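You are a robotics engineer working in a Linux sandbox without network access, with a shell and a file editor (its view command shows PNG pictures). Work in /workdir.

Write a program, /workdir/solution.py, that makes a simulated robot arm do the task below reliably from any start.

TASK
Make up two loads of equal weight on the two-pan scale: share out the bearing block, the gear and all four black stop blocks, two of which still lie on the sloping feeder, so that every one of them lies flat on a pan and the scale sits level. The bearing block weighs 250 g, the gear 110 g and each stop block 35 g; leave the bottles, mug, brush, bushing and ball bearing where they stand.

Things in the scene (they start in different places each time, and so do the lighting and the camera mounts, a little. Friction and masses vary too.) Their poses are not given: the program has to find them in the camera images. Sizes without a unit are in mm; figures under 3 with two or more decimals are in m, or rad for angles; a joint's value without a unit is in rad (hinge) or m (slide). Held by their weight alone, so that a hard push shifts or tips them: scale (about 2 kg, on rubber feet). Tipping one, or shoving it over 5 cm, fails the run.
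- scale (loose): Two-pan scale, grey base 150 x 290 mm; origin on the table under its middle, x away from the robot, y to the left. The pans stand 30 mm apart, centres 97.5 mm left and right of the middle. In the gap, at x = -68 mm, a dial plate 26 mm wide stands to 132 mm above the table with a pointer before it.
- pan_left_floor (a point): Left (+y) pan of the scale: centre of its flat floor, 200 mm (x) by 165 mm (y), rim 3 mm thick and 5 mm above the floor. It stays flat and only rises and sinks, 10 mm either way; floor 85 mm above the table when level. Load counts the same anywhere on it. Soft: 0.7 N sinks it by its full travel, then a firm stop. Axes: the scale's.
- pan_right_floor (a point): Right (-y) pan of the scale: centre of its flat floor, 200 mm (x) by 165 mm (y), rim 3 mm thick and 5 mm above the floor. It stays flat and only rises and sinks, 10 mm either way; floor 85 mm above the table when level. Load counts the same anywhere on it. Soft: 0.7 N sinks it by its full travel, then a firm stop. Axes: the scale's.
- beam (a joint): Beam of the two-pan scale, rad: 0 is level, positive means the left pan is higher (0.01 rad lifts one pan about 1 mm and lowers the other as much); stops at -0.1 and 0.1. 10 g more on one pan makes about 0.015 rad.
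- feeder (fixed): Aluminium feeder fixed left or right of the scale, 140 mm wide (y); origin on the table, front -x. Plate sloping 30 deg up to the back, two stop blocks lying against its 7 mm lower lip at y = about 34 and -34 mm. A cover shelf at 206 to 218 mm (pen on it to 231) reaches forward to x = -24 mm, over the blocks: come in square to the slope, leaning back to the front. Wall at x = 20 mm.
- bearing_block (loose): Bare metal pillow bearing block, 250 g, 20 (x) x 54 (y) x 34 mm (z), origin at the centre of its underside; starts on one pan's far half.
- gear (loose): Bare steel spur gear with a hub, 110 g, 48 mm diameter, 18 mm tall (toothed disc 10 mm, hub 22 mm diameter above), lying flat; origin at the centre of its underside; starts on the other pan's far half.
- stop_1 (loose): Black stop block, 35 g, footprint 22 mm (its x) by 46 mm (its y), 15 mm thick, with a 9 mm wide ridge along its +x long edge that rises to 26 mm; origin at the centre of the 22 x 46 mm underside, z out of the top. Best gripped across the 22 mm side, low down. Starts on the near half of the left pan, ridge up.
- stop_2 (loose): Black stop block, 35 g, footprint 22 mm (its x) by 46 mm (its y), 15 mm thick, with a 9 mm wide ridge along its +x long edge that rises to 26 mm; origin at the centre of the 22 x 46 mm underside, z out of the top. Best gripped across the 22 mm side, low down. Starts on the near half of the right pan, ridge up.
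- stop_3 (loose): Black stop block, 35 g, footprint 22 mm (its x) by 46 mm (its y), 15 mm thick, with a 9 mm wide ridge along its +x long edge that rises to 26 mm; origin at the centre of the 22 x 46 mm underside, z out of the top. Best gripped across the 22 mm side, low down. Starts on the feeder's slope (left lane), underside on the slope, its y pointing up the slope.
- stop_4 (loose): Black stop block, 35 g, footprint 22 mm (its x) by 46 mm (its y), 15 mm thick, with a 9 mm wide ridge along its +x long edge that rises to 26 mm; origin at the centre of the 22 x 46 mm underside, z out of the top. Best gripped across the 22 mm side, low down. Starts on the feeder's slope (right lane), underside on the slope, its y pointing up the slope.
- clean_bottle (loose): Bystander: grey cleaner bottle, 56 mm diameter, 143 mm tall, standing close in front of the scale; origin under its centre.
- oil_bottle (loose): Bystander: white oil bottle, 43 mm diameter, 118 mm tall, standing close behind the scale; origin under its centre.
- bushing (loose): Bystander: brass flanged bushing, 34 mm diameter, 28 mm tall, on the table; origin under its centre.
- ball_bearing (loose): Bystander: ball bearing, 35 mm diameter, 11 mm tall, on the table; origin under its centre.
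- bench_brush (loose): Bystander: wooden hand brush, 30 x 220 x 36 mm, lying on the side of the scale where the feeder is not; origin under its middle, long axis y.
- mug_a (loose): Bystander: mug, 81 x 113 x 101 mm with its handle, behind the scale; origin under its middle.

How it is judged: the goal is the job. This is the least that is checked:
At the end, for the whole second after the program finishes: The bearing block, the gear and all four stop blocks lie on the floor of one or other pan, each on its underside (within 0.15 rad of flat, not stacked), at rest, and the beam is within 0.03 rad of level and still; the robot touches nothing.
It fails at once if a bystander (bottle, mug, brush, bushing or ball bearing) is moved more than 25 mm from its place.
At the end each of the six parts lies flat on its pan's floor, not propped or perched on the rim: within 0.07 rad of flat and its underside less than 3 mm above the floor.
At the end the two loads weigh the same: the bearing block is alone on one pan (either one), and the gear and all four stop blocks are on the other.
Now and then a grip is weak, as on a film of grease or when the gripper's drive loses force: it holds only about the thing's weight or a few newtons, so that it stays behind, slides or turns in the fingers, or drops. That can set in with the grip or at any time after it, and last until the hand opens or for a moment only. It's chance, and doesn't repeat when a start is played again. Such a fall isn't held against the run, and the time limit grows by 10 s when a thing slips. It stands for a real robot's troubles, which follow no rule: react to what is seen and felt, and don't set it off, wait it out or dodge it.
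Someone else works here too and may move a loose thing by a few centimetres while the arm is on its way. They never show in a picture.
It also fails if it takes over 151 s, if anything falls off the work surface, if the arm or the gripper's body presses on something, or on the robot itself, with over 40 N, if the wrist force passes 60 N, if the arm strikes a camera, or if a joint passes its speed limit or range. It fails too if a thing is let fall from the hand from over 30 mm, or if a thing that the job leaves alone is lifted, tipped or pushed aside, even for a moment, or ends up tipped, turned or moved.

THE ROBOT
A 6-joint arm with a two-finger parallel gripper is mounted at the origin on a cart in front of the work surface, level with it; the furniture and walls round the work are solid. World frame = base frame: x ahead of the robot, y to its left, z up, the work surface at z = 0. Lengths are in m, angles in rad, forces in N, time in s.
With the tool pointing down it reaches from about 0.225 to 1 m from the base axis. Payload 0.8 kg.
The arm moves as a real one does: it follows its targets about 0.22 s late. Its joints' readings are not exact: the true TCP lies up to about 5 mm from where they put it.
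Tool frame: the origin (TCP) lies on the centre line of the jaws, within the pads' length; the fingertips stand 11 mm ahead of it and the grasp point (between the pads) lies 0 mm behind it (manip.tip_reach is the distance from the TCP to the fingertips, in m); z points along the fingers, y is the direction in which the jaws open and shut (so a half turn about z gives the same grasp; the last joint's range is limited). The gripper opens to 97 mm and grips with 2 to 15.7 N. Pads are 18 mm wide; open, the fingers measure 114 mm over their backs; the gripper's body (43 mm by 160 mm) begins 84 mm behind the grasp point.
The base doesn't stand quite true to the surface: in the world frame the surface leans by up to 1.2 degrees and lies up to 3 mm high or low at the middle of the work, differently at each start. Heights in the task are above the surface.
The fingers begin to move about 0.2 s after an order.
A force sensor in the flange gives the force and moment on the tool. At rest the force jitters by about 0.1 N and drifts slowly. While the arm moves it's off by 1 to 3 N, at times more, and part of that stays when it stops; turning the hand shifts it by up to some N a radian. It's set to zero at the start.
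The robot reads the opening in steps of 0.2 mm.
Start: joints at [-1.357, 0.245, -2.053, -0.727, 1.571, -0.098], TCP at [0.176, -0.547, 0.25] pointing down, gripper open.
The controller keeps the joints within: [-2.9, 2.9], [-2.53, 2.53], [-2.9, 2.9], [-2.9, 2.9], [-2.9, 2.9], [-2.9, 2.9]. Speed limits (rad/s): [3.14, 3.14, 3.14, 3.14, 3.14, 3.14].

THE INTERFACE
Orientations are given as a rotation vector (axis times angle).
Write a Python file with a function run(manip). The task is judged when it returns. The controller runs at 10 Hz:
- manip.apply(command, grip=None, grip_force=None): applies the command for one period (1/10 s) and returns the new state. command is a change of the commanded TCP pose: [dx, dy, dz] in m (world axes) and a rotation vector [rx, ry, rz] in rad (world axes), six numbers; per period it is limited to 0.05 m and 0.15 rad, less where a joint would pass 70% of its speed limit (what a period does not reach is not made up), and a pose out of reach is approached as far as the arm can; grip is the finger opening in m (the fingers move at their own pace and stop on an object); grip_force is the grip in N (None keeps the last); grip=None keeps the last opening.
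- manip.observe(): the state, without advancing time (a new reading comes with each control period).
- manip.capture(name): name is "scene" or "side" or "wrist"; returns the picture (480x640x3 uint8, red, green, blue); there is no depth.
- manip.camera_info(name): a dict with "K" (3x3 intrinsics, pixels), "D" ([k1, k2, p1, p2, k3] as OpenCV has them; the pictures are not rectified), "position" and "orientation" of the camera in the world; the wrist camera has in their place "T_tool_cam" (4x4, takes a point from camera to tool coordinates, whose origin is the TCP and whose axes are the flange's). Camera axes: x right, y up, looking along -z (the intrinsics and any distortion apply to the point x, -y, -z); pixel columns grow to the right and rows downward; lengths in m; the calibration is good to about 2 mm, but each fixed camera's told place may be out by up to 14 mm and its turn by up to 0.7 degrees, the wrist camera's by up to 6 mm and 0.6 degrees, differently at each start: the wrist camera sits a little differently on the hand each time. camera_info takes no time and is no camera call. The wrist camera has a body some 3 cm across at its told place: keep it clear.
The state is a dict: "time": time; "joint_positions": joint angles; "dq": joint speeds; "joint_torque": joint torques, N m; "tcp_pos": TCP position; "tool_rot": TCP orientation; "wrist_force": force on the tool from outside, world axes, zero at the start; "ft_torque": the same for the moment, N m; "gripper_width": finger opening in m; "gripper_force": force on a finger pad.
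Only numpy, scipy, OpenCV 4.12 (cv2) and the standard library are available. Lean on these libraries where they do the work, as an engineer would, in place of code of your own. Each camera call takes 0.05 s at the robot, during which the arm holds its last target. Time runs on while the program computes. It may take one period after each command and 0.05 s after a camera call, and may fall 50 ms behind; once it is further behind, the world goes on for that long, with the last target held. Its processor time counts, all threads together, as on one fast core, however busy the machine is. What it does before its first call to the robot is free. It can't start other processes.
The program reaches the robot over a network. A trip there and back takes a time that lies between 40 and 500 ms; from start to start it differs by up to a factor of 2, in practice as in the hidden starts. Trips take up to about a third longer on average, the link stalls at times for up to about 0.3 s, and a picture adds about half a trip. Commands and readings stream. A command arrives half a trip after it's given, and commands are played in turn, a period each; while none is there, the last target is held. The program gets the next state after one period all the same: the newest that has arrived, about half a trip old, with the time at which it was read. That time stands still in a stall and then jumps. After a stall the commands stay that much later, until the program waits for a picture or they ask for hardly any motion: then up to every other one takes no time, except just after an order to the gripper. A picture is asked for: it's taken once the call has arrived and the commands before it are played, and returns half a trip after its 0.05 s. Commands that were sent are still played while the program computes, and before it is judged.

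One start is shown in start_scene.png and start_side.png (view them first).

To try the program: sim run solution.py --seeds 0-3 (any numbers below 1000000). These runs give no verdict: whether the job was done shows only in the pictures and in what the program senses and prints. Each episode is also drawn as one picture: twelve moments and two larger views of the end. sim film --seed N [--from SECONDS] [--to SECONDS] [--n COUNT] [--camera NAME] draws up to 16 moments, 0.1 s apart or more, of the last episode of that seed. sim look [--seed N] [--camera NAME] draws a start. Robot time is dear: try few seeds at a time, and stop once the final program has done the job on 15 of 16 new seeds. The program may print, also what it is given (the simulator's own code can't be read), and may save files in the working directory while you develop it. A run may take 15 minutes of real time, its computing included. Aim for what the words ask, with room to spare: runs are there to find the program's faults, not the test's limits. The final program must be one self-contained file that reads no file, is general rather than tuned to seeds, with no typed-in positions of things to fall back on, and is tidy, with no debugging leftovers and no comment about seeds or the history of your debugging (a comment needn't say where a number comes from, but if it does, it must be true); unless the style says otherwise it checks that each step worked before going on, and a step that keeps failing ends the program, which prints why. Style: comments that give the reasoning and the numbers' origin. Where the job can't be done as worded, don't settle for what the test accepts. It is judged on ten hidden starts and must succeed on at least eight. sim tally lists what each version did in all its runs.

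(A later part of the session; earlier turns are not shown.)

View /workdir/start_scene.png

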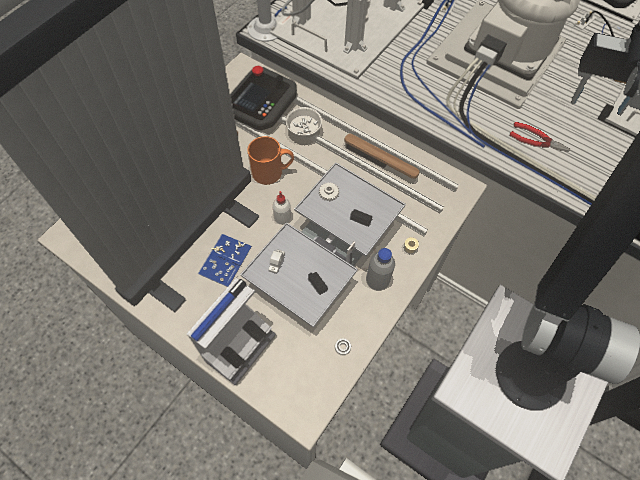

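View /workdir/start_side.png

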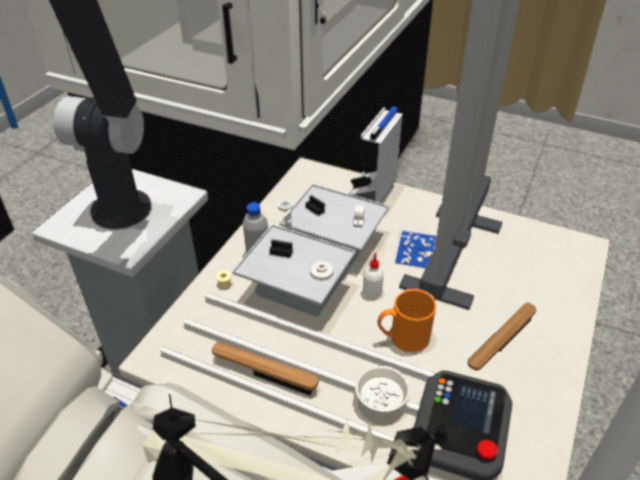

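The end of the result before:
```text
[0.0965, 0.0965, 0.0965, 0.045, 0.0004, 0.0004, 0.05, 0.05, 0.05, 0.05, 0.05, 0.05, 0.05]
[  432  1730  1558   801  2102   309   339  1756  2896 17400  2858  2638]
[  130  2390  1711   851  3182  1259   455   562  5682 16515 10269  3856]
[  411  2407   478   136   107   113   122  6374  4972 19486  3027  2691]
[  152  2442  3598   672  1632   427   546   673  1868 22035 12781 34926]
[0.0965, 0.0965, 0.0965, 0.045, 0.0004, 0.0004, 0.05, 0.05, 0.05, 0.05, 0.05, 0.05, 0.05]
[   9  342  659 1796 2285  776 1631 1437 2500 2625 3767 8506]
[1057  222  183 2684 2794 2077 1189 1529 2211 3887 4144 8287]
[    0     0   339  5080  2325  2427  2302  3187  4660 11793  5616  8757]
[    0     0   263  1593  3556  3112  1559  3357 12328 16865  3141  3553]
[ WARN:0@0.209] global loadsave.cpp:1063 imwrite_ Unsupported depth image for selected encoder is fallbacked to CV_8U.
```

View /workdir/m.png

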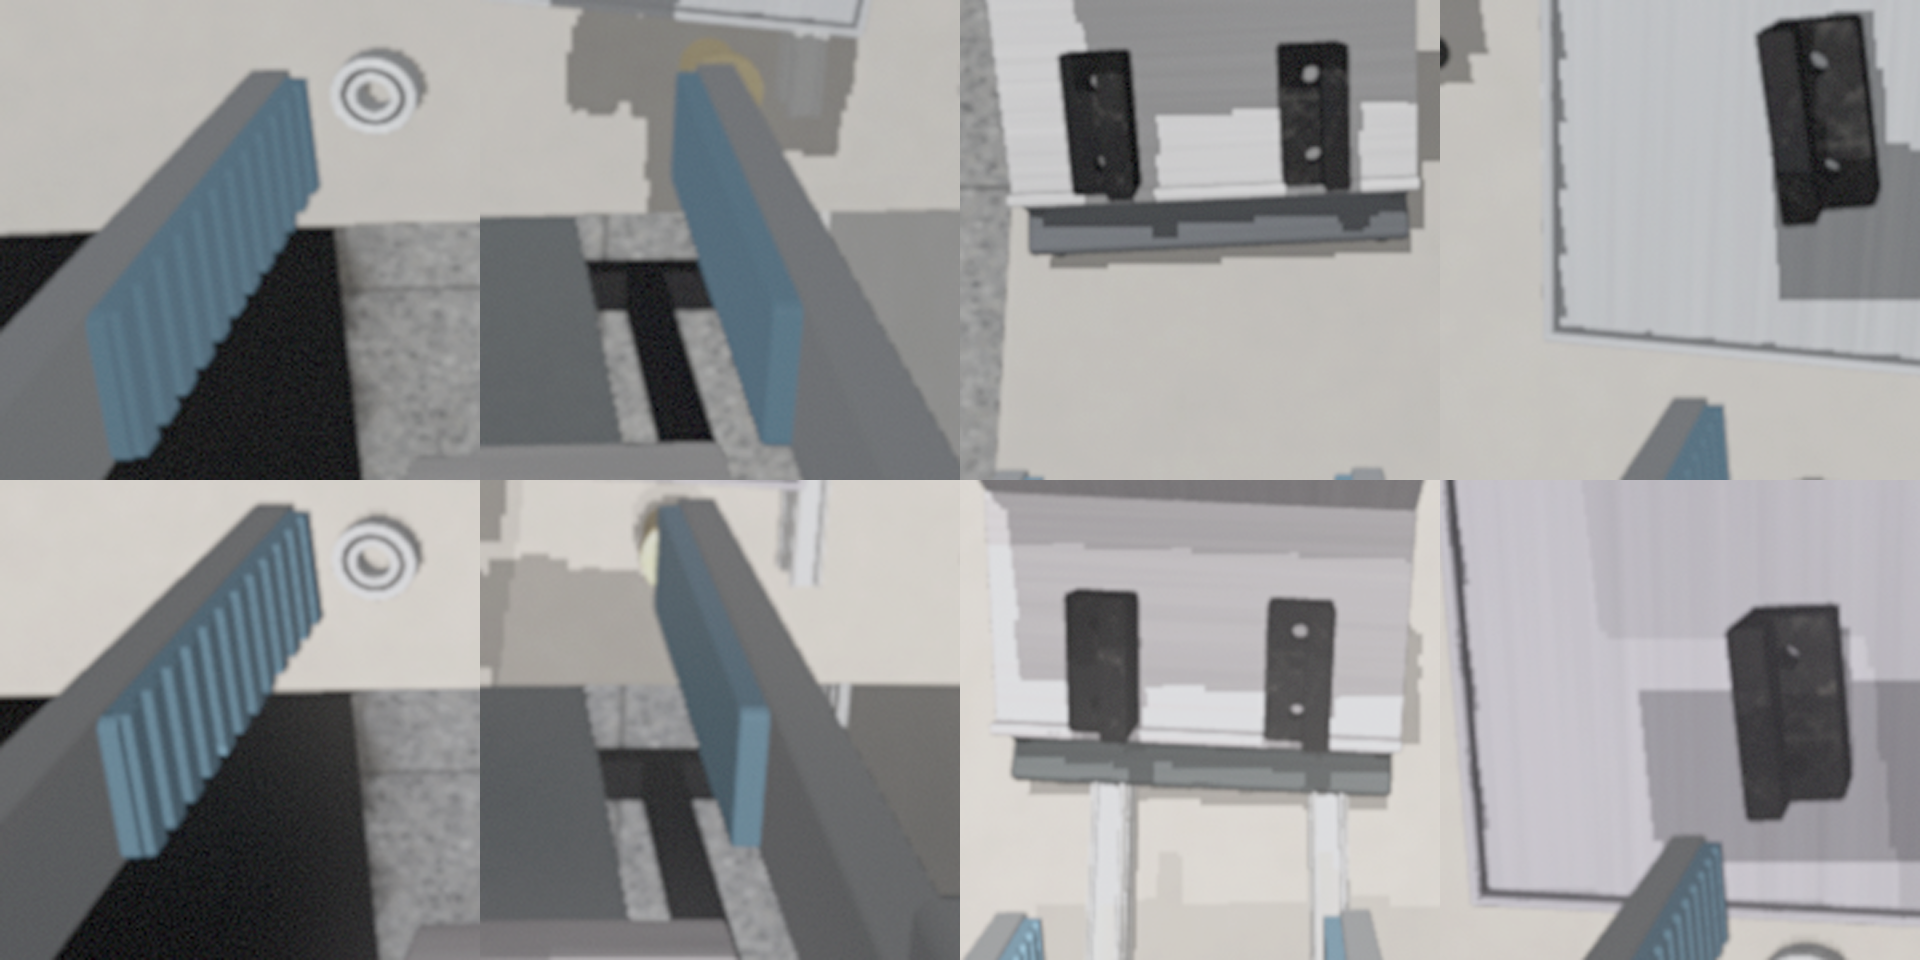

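```bash
cd /workdir; cat > vis.py <<'E'
import itertools
import cv2
import numpy as np
from scipy.ndimage import map_coordinates
from scipy.optimize import least_squares
from scipy.spatial.transform import Rotation

def pose(p=(0,0,0), rotvec=(0,0,0)):
    T=np.eye(4); T[:3,:3]=cv2.Rodrigues(np.asarray(rotvec,float))[0]; T[:3,3]=p; return T
def xf(T,P): return np.asarray(P)@T[:3,:3].T+T[:3,3]
inv=np.linalg.inv
def box(xs,ys,zs): return np.array(list(itertools.product(xs,ys,zs)),float)
FLIP=np.diag([1.,-1,-1,1])
class View:
    def __init__(s,rgb,info,T):
        s.K=info['K']; s.rgb=cv2.undistort(rgb,s.K,info['D']).astype('f4'); s.T=T
        s.grey=s.rgb.mean(2)
    def project(s,P,T=None):
        Q=xf(inv(s.T if T is None else T),P)@s.K.T
        return Q[:,:2]/Q[:,2:]
def sample(im,uv):
    return map_coordinates(im,[uv[...,1],uv[...,0]],order=1,mode='nearest')
def outline(proj,solids,step=3):
    uvs=[proj(s).astype('f4') for s in solids]
    idx=[cv2.convexHull(u,returnPoints=False)[:,0] for u in uvs]
    Ps,Ns=[],[]
    for k,(s,u,h) in enumerate(zip(solids,uvs,idx)):
        for a,b in zip(h,np.roll(h,-1)):
            d=u[b]-u[a];L=np.hypot(*d)
            if L<4: continue
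            n=np.array([d[1],-d[0]])/L
            t=np.linspace(1.5/L,1-1.5/L,int(L/step)+1)[:,None]
            P=s[a]+t*(s[b]-s[a]);q=proj(P)+n*1.0
            keep=np.ones(len(P),bool)
            for j in range(len(solids)):
                if j!=k: keep&=[cv2.pointPolygonTest(uvs[j][idx[j]],(float(x),float(y)),False)<0 for x,y in q]
            Ps.append(P[keep]);Ns.append(np.tile(n,(keep.sum(),1)))
    return np.vstack(Ps),np.vstack(Ns)
def find_edges(im,uv,n,reach):
    t=np.arange(-reach-1,reach+1.01,.5)
    prof=sample(im,uv[:,None]+t[None,:,None]*n[:,None])
    g=prof[:,4:]-prof[:,:-4];t=t[2:-2]
    i=np.clip(np.argmax(g*np.exp(-.5*(t/reach)**2),1),1,len(t)-2);r=np.arange(len(uv))
    a,b,c=g[r,i-1],g[r,i],g[r,i+1]
    off=np.clip((a-c)/np.minimum(2*(a-2*b+c),-1e-6),-1,1)
    return uv+(t[i]+.5*off)[:,None]*n,b
E
cat > t1.py <<'E'
from vis import *
import pickle
np.set_printoptions(precision=2,suppress=True,linewidth=150)
def teal(v):
    r,g,b=np.moveaxis(v.rgb,2,0); return (b-r)/(b+r+20)
rows=[]
for k in '04':
    d=pickle.load(open(f'd/a{k}.pkl','rb'));info=d['info']['wrist'];T0=info['T_tool_cam']@FLIP
    V=[(View(d['shots'][i][1],info,T0),d['shots'][i][2]['gripper_width']) for i in (2,3,6,7,9,10)]
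    x=np.zeros(11);x[6:]=[9,3,-30,11,0]
    def pad(x,w,sg): return box([-x[6],x[6]],[sg*(w*500+x[10]),sg*(w*500+x[10]+x[7])],x[8:10])/1e3
    cam=lambda x: pose(x[:3]/1e3)@T0@pose(rotvec=np.radians(x[3:6]))
    for reach in (25,15,8,4,3,2):
        C=[]
        for v,w in V:
            for sg in(1,-1):
                B=pad(x,w,sg);P,n=outline(lambda P:v.project(P,cam(x)),[B])
                q,s=find_edges(-teal(v),v.project(P,cam(x)),n,reach);ok=s>.03
                U=(P-B[0])/(B[-1]-B[0]);C.append((v,w,sg,U[ok],n[ok],q[ok]))
        def res(x):
            o=[]
            for v,w,sg,U,n,q in C:
                B=pad(x,w,sg);o.append(((v.project(B[0]+U*(B[-1]-B[0]),cam(x))-q)*n).sum(1))
            return np.r_[np.concatenate(o),x[3:6]*2,(x[9]-11)*100,(x[6]-9)*1,x[10]]
        r=least_squares(res,x,loss='soft_l1',f_scale=.5);x=r.x
    print(k,x,np.median(abs(r.fun)))
    ims=[]
    for v,w in V[:3:2]:
        im=cv2.resize(v.rgb[280:,:480,::-1],None,fx=2,fy=2).copy()
        for sg in(1,-1):
            P,n=outline(lambda P:v.project(P,cam(x)),[pad(x,w,sg)])
            for u in v.project(P,cam(x)): cv2.circle(im,(int(u[0]*2+1),int((u[1]-280)*2+1)),1,(0,0,255),-1)
        ims.append(im)
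    rows.append(np.hstack(ims))
cv2.imwrite('m.png',np.vstack(rows).astype('u1'))
E
python3 t1.py
```

View /workdir/m.png

```text
0 [  3.96  -2.77   4.21  -0.1    0.41   0.47   8.45   2.88 -38.5   11.     0.04] 0.29930948682636926
4 [ -0.6    0.09  -2.49   0.04  -0.02   0.47   8.34   2.81 -38.78  11.     0.16] 0.2655122537498723
```

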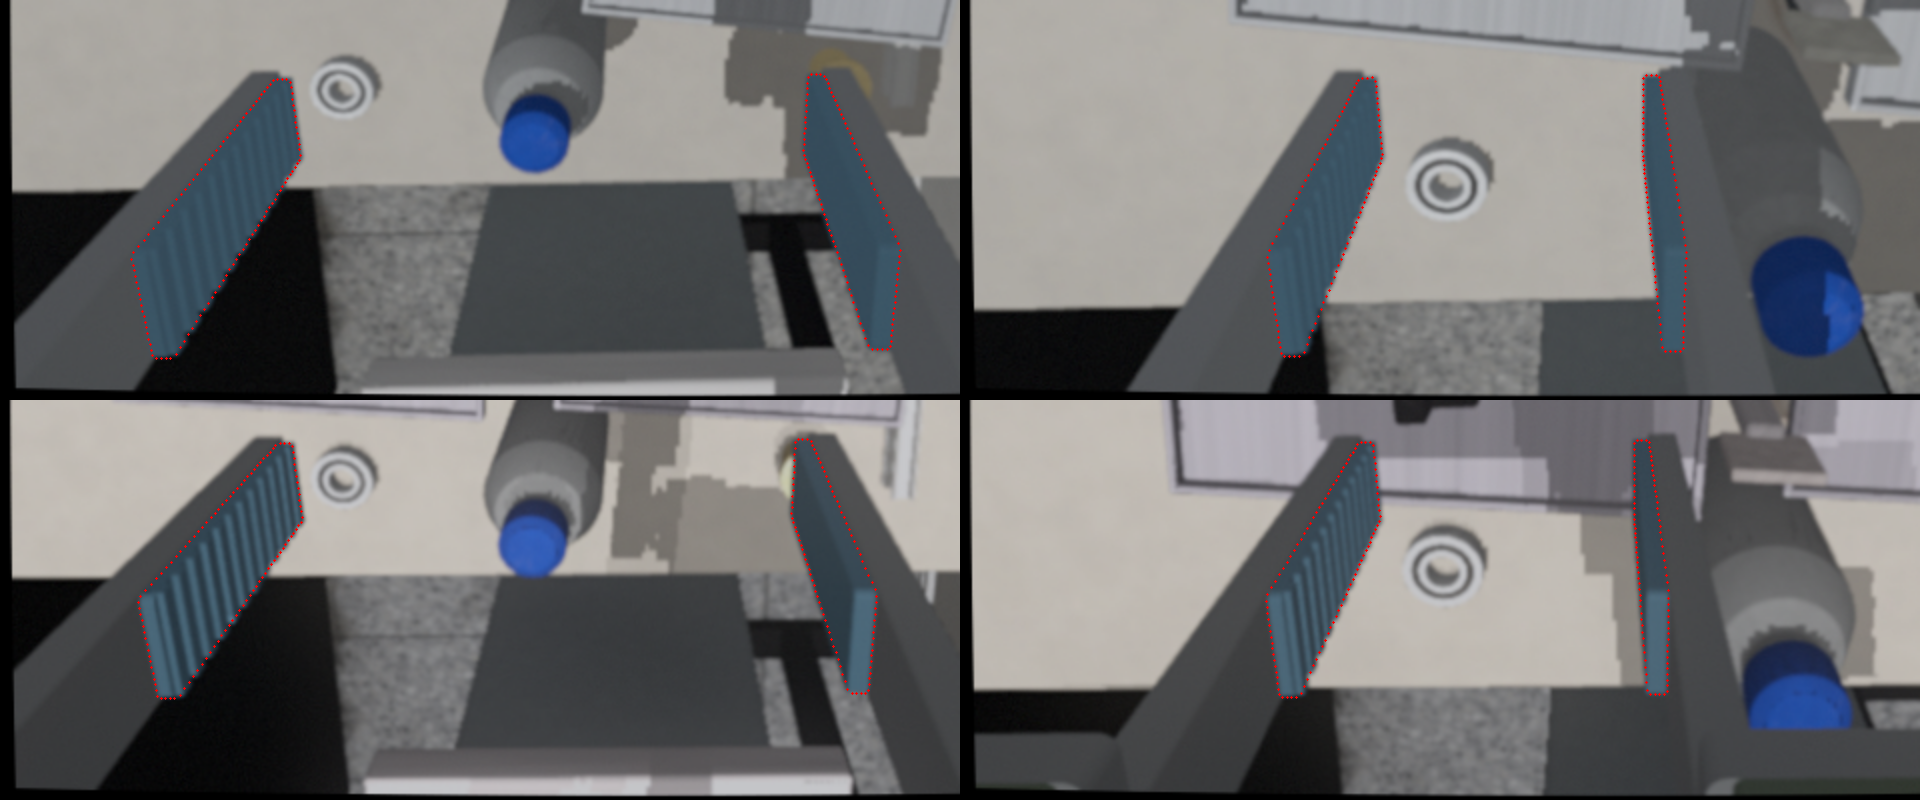

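```bash
cd /workdir; python3 -c "
import cv2,numpy as np,pickle
rows=[]
for k in '04':
    d=pickle.load(open(f'd/a{k}.pkl','rb'));S=d['shots']
    rows.append(cv2.resize(S[2][1][:310,10:540,::-1],None,fx=3,fy=3,interpolation=cv2.INTER_CUBIC))
cv2.imwrite('m.png',np.vstack(rows))
"
```

View /workdir/m.png

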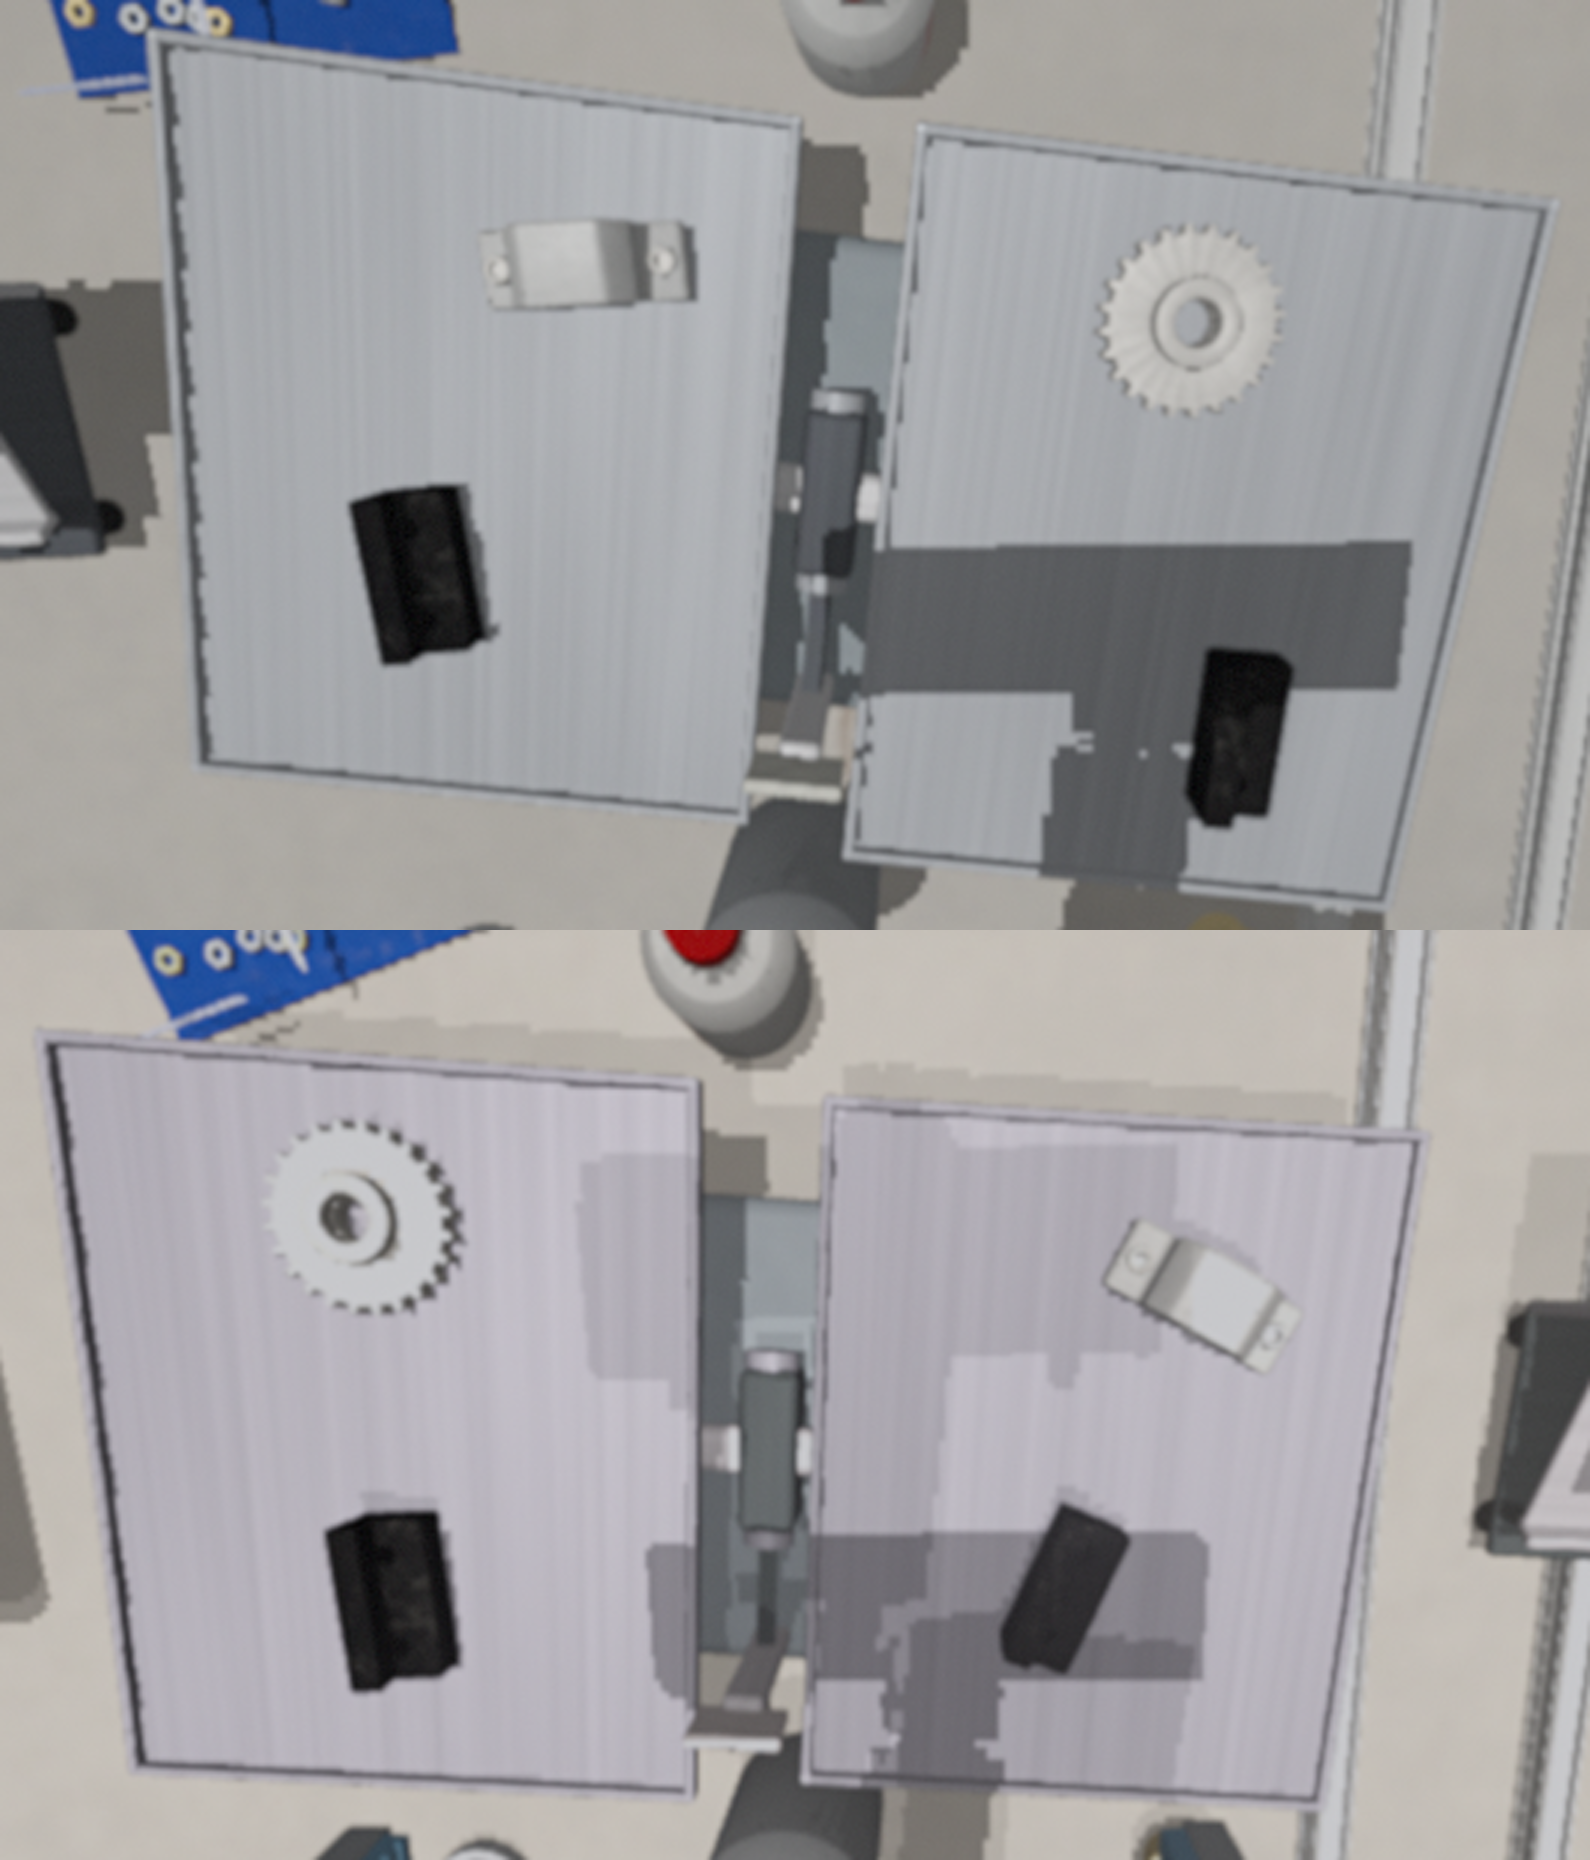

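```bash
cd /workdir; for s in 6 7 8 9 10 11 12 13 14 15 16 17; do sim look --seed $s >/dev/null; done; python3 -c "
import cv2,numpy as np,pickle
def ch(im):
    f=cv2.GaussianBlur(im.astype('f4'),(0,0),1.2);c=(f[...,2]-f[...,0])/(f[...,2]+f[...,0]+20)
    return cv2.cvtColor(np.clip(128+(c-np.median(c))*2000,0,255).astype('u1'),8)
r=[]
for k in '04':
    d=pickle.load(open(f'd/a{k}.pkl','rb'));S=d['shots']
    r.append(np.hstack([ch(S[i][1]) for i in (0,2,7)]))
cv2.imwrite('m.png',np.vstack(r))
im=[cv2.imread(f'pics/look_{i}.png')[60:420,140:460] for i in range(8,20)]
cv2.imwrite('m0.png',np.vstack([np.hstack(im[:6]),np.hstack([ch(i[...,::-1]) for i in im[:6]]),np.hstack(im[6:]),np.hstack([ch(i[...,::-1]) for i in im[6:]])]))
"
```

View /workdir/m.png

View /workdir/m0.png

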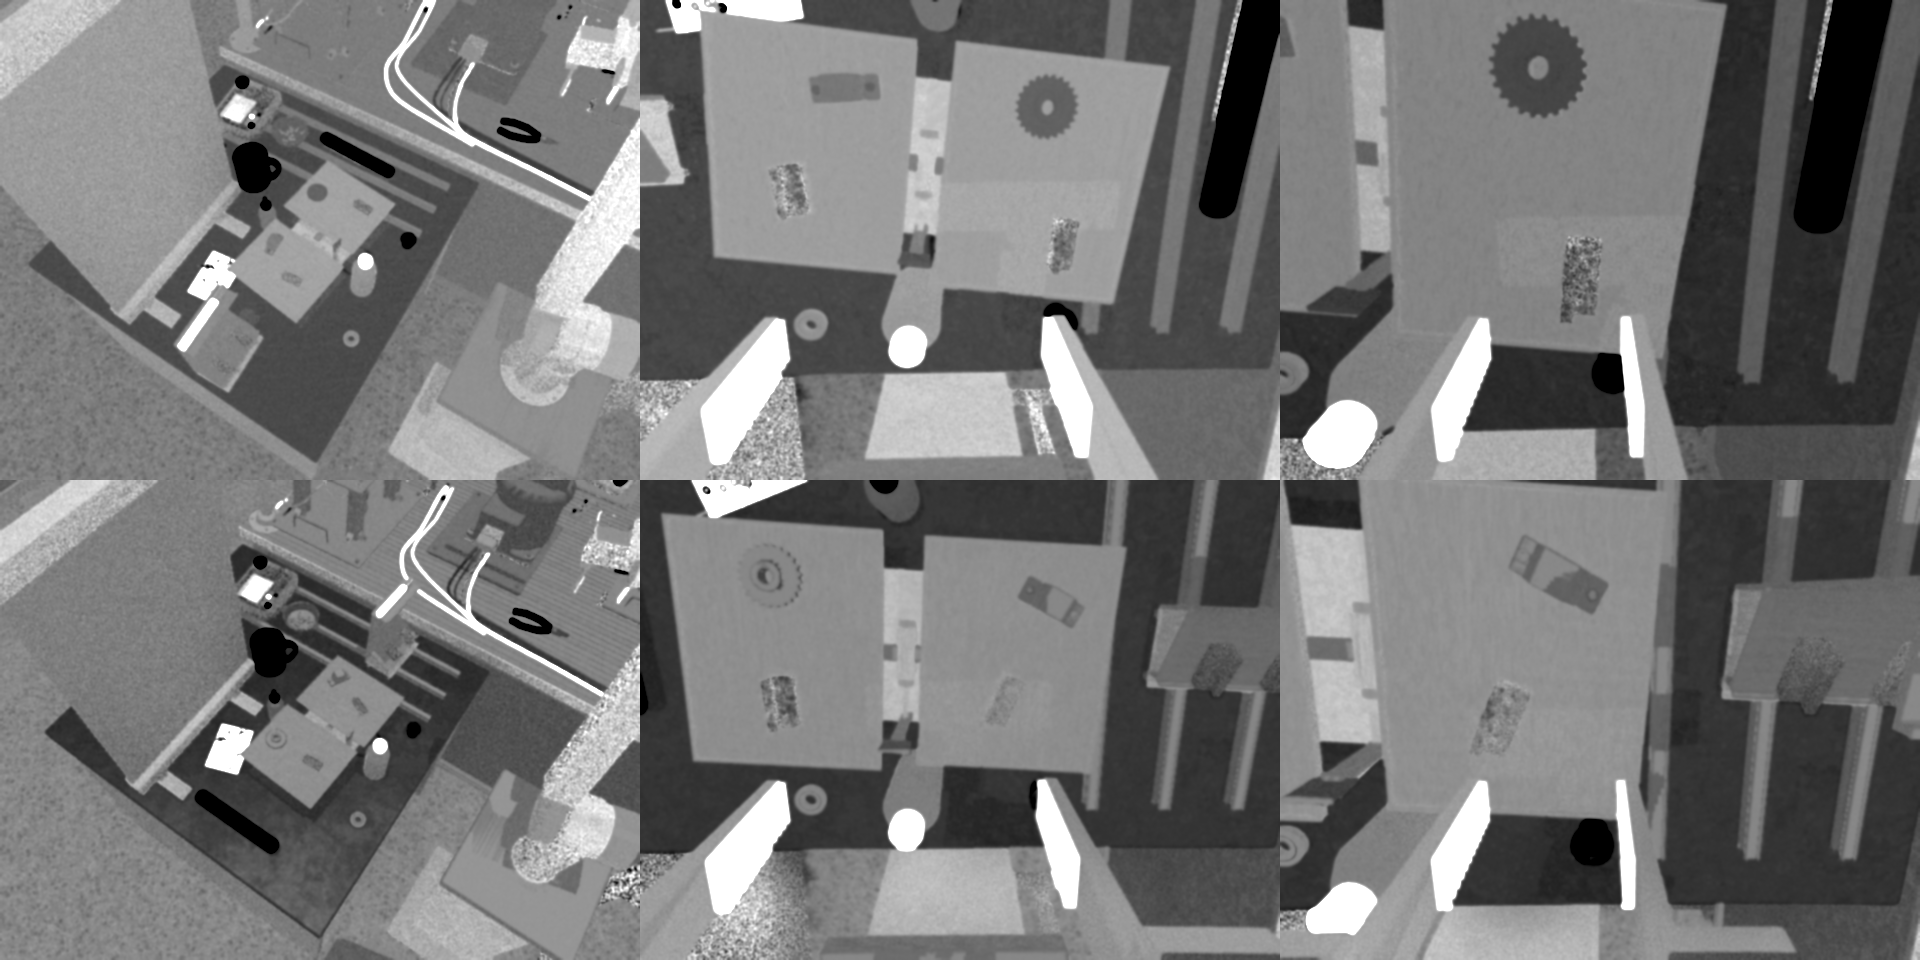

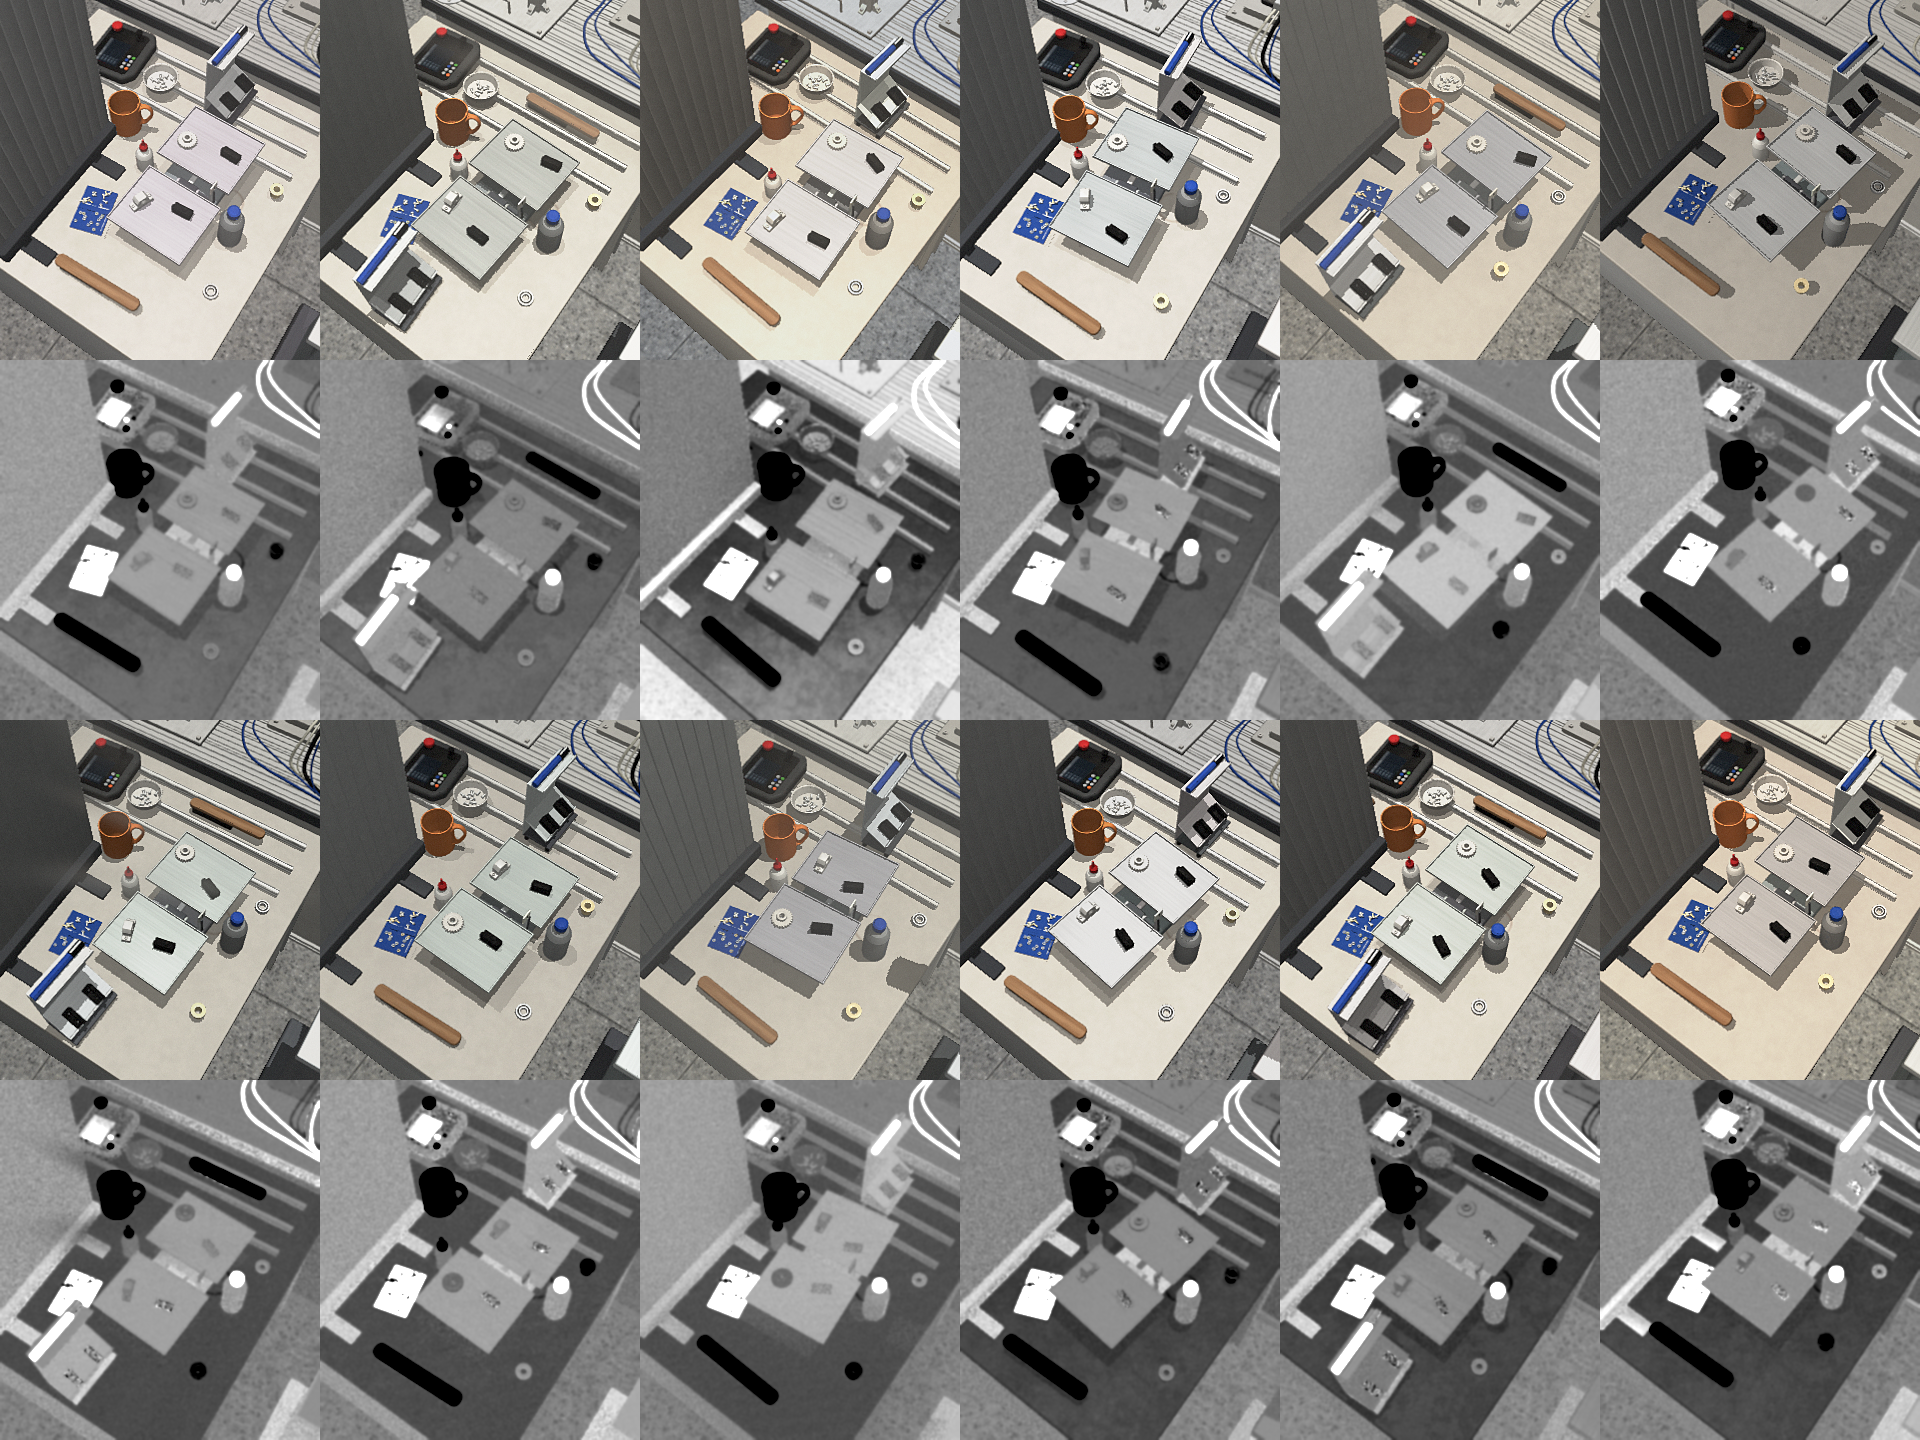

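```bash
cd /workdir; cat > t2.py <<'E'
from vis import *
import pickle
np.set_printoptions(precision=2,suppress=True,linewidth=150)
MM=1e-3
def teal(v):
    r,g,b=np.moveaxis(v.rgb,2,0); return (b-r)/(b+r+20)
def calib(V,T0):
    cam=lambda x: pose(x[:3]/1e3)@T0@pose(rotvec=np.radians(x[3:6]));x=np.zeros(6)
    for reach in (25,15,8,4,2):
        C=[]
        for v,w in V:
            for sg in(1,-1):
                B=box([-8.4,8.4],[sg*(w*500+.1),sg*(w*500+2.95)],[-39.2,10.5])*MM;P,n=outline(lambda P:v.project(P,cam(x)),[B])
                q,s=find_edges(-teal(v),v.project(P,cam(x)),n,reach);ok=s>.03
                C.append((P[ok],n[ok],q[ok]))
        P,n,q=map(np.vstack,zip(*C))
        x=least_squares(lambda x:np.r_[((v.project(P,cam(x))-q)*n).sum(1),x[3:]*4],x,loss='soft_l1',f_scale=.5).x
    print('cam',x);return cam(x)
BL=[box([-11,11],[-23,23],[0,15])*MM,box([2,11],[-23,23],[0,26])*MM]
def fit(vs,place,x,solids,sig,keepf=None,reaches=(14,8,4,2,2)):
    x0=x.copy()
    for reach in reaches:
        C=[]
        for v in vs:
            P,n=outline(lambda P:v.project(xf(place(x),P)),solids)
            q,s=find_edges(np.log(v.grey+20),v.project(xf(place(x),P)),n,reach)
            if reach<3:q,_=find_edges(v.grey,q,n,1.5)
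            ok=s>.12
            if keepf: ok&=keepf(P)
            C.append((v,P[ok],n[ok],q[ok]))
        r=least_squares(lambda x:np.concatenate([((v.project(xf(place(x),P))-q)*n).sum(1) for v,P,n,q in C]+[(x-x0)/sig]),x,loss='cauchy',f_scale=max(.5,reach/4));x=r.x
    return x,np.median(abs(r.fun))
def hit(v,uv,z):
    d=v.T[:3,:3]@inv(v.K)@[*uv,1];return v.T[:3,3]+d*(z-v.T[2,3])/d[2]
def tri(vs,uvs):
    return least_squares(lambda p:np.concatenate([v.project(p[None])[0]-u for v,u in zip(vs,uvs)]),[.5,0,.1]).x
SL=np.eye(4);c,s=np.cos(np.pi/6),.5;SL[:3,:3]=np.array([[0,-1,0],[c,0,s],[-s,0,c]]).T
for k in '04':
    d=pickle.load(open(f'd/a{k}.pkl','rb'));info=d['info']['wrist'];T0=info['T_tool_cam']@FLIP;S=d['shots']
    Tc=calib([(View(S[i][1],info,T0),S[i][2]['gripper_width']) for i in (2,)],T0)
    Tc=calib([(View(S[i][1],info,T0),S[i][2]['gripper_width']) for i in (3,)],T0)
    Tc=calib([(View(S[i][1],info,T0),S[i][2]['gripper_width']) for i in (2,3)],T0)
    V={i:View(S[i][1],info,pose(S[i][2]['tcp_pos'],S[i][2]['tool_rot'])@Tc) for i in range(2,13)}
    pl=lambda x:pose(x[:3]*MM,[0,0,np.radians(x[3])])
    for uv,z,ids in {'0':[((150,190),.075,(2,6,9,10,11,12)),((424,243),.095,(2,7,8))],'4':[((140,222),.095,(2,6)),((365,220),.075,(2,6,7,8))]}[k]:
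        p=hit(V[2],uv,z+.01);p[2]=z
        best=min((fit([V[2]],pl,np.r_[p*1e3,a],BL,np.array([99,99,5,99])) for a in (60,90,120,-60,-90,-120)),key=lambda r:r[1])[0]
        for i in ids: print(i,*fit([V[i]],pl,best,BL,np.array([99,99,99,99])))
        print('all',*fit([V[i] for i in ids],pl,best,BL,np.array([99,99,99,99])))
    for uvs in {'0':[((250,195),(233,157),(230,157)),((329,193),(332,152),(333,154))],'4':[((252,215),(235,184),(230,182)),((324,218),(326,187),(327,185))]}[k]:
        p=tri([V[9],V[10],V[11]],uvs)
        pf=lambda x:pl(x)@SL
        kf=lambda P:~((P[:,1]<-.02)&(P[:,2]<.009))
        b,e=fit([V[i] for i in(9,10,11)],pf,np.r_[p*1e3+[6,0,-10],0],BL,np.ones(4)*99,kf);print('feeder',b,e)
        for i in(9,10,11,12):print(i,*fit([V[i]],pf,b,BL,np.ones(4)*99,kf))
    for nm,uv,z in {'0':[('shelfL',(154,91),.218),('shelfR',(399,86),.218),('penL',(150,48),.225),('penR',(338,43),.225),('capR',(398,42),.225)],'4':[('shelfL',(145,120),.218),('shelfR',(390,130),.218),('penL',(145,76),.225),('penR',(332,84),.225),('capR',(390,86),.225)]}[k]:print(nm,hit(V[9],uv,z)*1e3)
E
python3 t2.py
```

```text
cam [ 4.2  -2.93  3.61 -0.18  0.49  0.53]
cam [ 4.04 -2.95  2.85  0.07  0.41  0.17]
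cam [ 3.94 -2.64  3.35 -0.05  0.39  0.52]
2 [537.53 112.05 111.31 -85.89] 0.14958611651475726
6 [533.4  121.34  88.11 -86.28] 0.1750462292390551
9 [537.56 111.96 111.53 -85.83] 8.663023160779355e-12
10 [525.01 127.27 106.37 -85.64] 0.24009748967316719
11 [417.87 212.69 227.4  -64.63] 0.5297806086517878
12 [535.49 122.2   67.61 -86.07] 0.26383403299624975
all [532.81 122.09  82.25 -86.12] 0.7248260432071162
2 [ 482.69 -111.12   75.18   84.7 ] 0.1869118352545031
7 [ 486.67 -106.89   86.91   84.42] 0.2679817445023903
8 [ 487.79 -109.45   77.13   84.04] 0.2983142944414686
all [ 488.71 -107.11   93.43   84.58] 0.5602244245712422
feeder [561.92 354.47  47.69   2.66] 0.3835889443855589
9 [562.77 355.19  37.14   2.57] 0.18127252503372865
10 [563.24 354.95  45.14   2.46] 0.22417929115608007
11 [571.51 356.08  45.65   2.25] 0.14583063378330866
12 [563.87 369.64  37.5    2.4 ] 0.2716672709360818
feeder [562.72 282.42  51.58   2.2 ] 0.24524407032627002
9 [562.34 282.17  45.28   2.35] 0.21262570812362244
10 [563.82 282.42  49.56   2.32] 0.09635350355361613
11 [566.39 282.49  53.75   2.24] 0.11176407373683447
12 [566.58 294.93  38.89   2.41] 0.2577739979164183
shelfL [561.74 384.22 218.  ]
shelfR [563.82 245.98 218.  ]
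penL [584.08 385.47 225.  ]
penR [586.52 280.41 225.  ]
capR [586.93 246.68 225.  ]
cam [-0.34 -0.01 -2.73 -0.07  0.03  0.52]
cam [-0.17 -0.18 -3.17  0.01  0.05  0.27]
cam [-0.37  0.04 -2.83 -0.04  0.01  0.52]
2 [501.06 134.69  80.    91.21] 0.13309768177335404
6 [501.49 128.93  87.41  91.26] 0.14361150573107345
all [504.14 127.98  94.03  91.24] 0.8255253851070828
2 [ 488.7   -64.88   21.35 -113.86] 0.12869790190752545
6 [ 502.93  -50.98   57.1  -112.69] 0.2773631943640445
7 [ 469.93  -40.13  -50.46 -114.23] 0.2025504885240752
8 [ 498.21  -49.5    42.43 -253.56] 0.4902353434351444
all [ 499.31  -57.96   67.45 -113.74] 0.7964414253428236
feeder [ 534.87 -247.04   47.83   -2.66] 0.38544252056575695
9 [ 535.94 -245.68   38.42   -2.84] 0.1612862202353052
10 [ 535.69 -246.92   46.08   -2.64] 0.13976127539149955
11 [ 542.49 -246.18   46.77   -3.26] 0.12774622575063807
12 [ 533.74 -255.86   41.59   -3.16] 0.16510313828906925
feeder [ 529.62 -313.78   51.6    -3.07] 0.28735627722899293
9 [ 531.31 -313.27   41.59   -3.15] 0.15065779031631585
10 [ 530.68 -313.93   49.42   -3.06] 0.16479083374039227
11 [ 534.13 -314.08   52.67   -3.09] 0.1283432976035937
12 [ 529.97 -322.8    41.94   -2.95] 0.13229964460622473
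shelfL [ 539.15 -211.39  218.  ]
shelfR [ 531.78 -349.3   218.  ]
penL [ 562.3  -212.35  225.  ]
penR [ 556.36 -316.95  225.  ]
capR [ 554.82 -349.21  225.  ]
```

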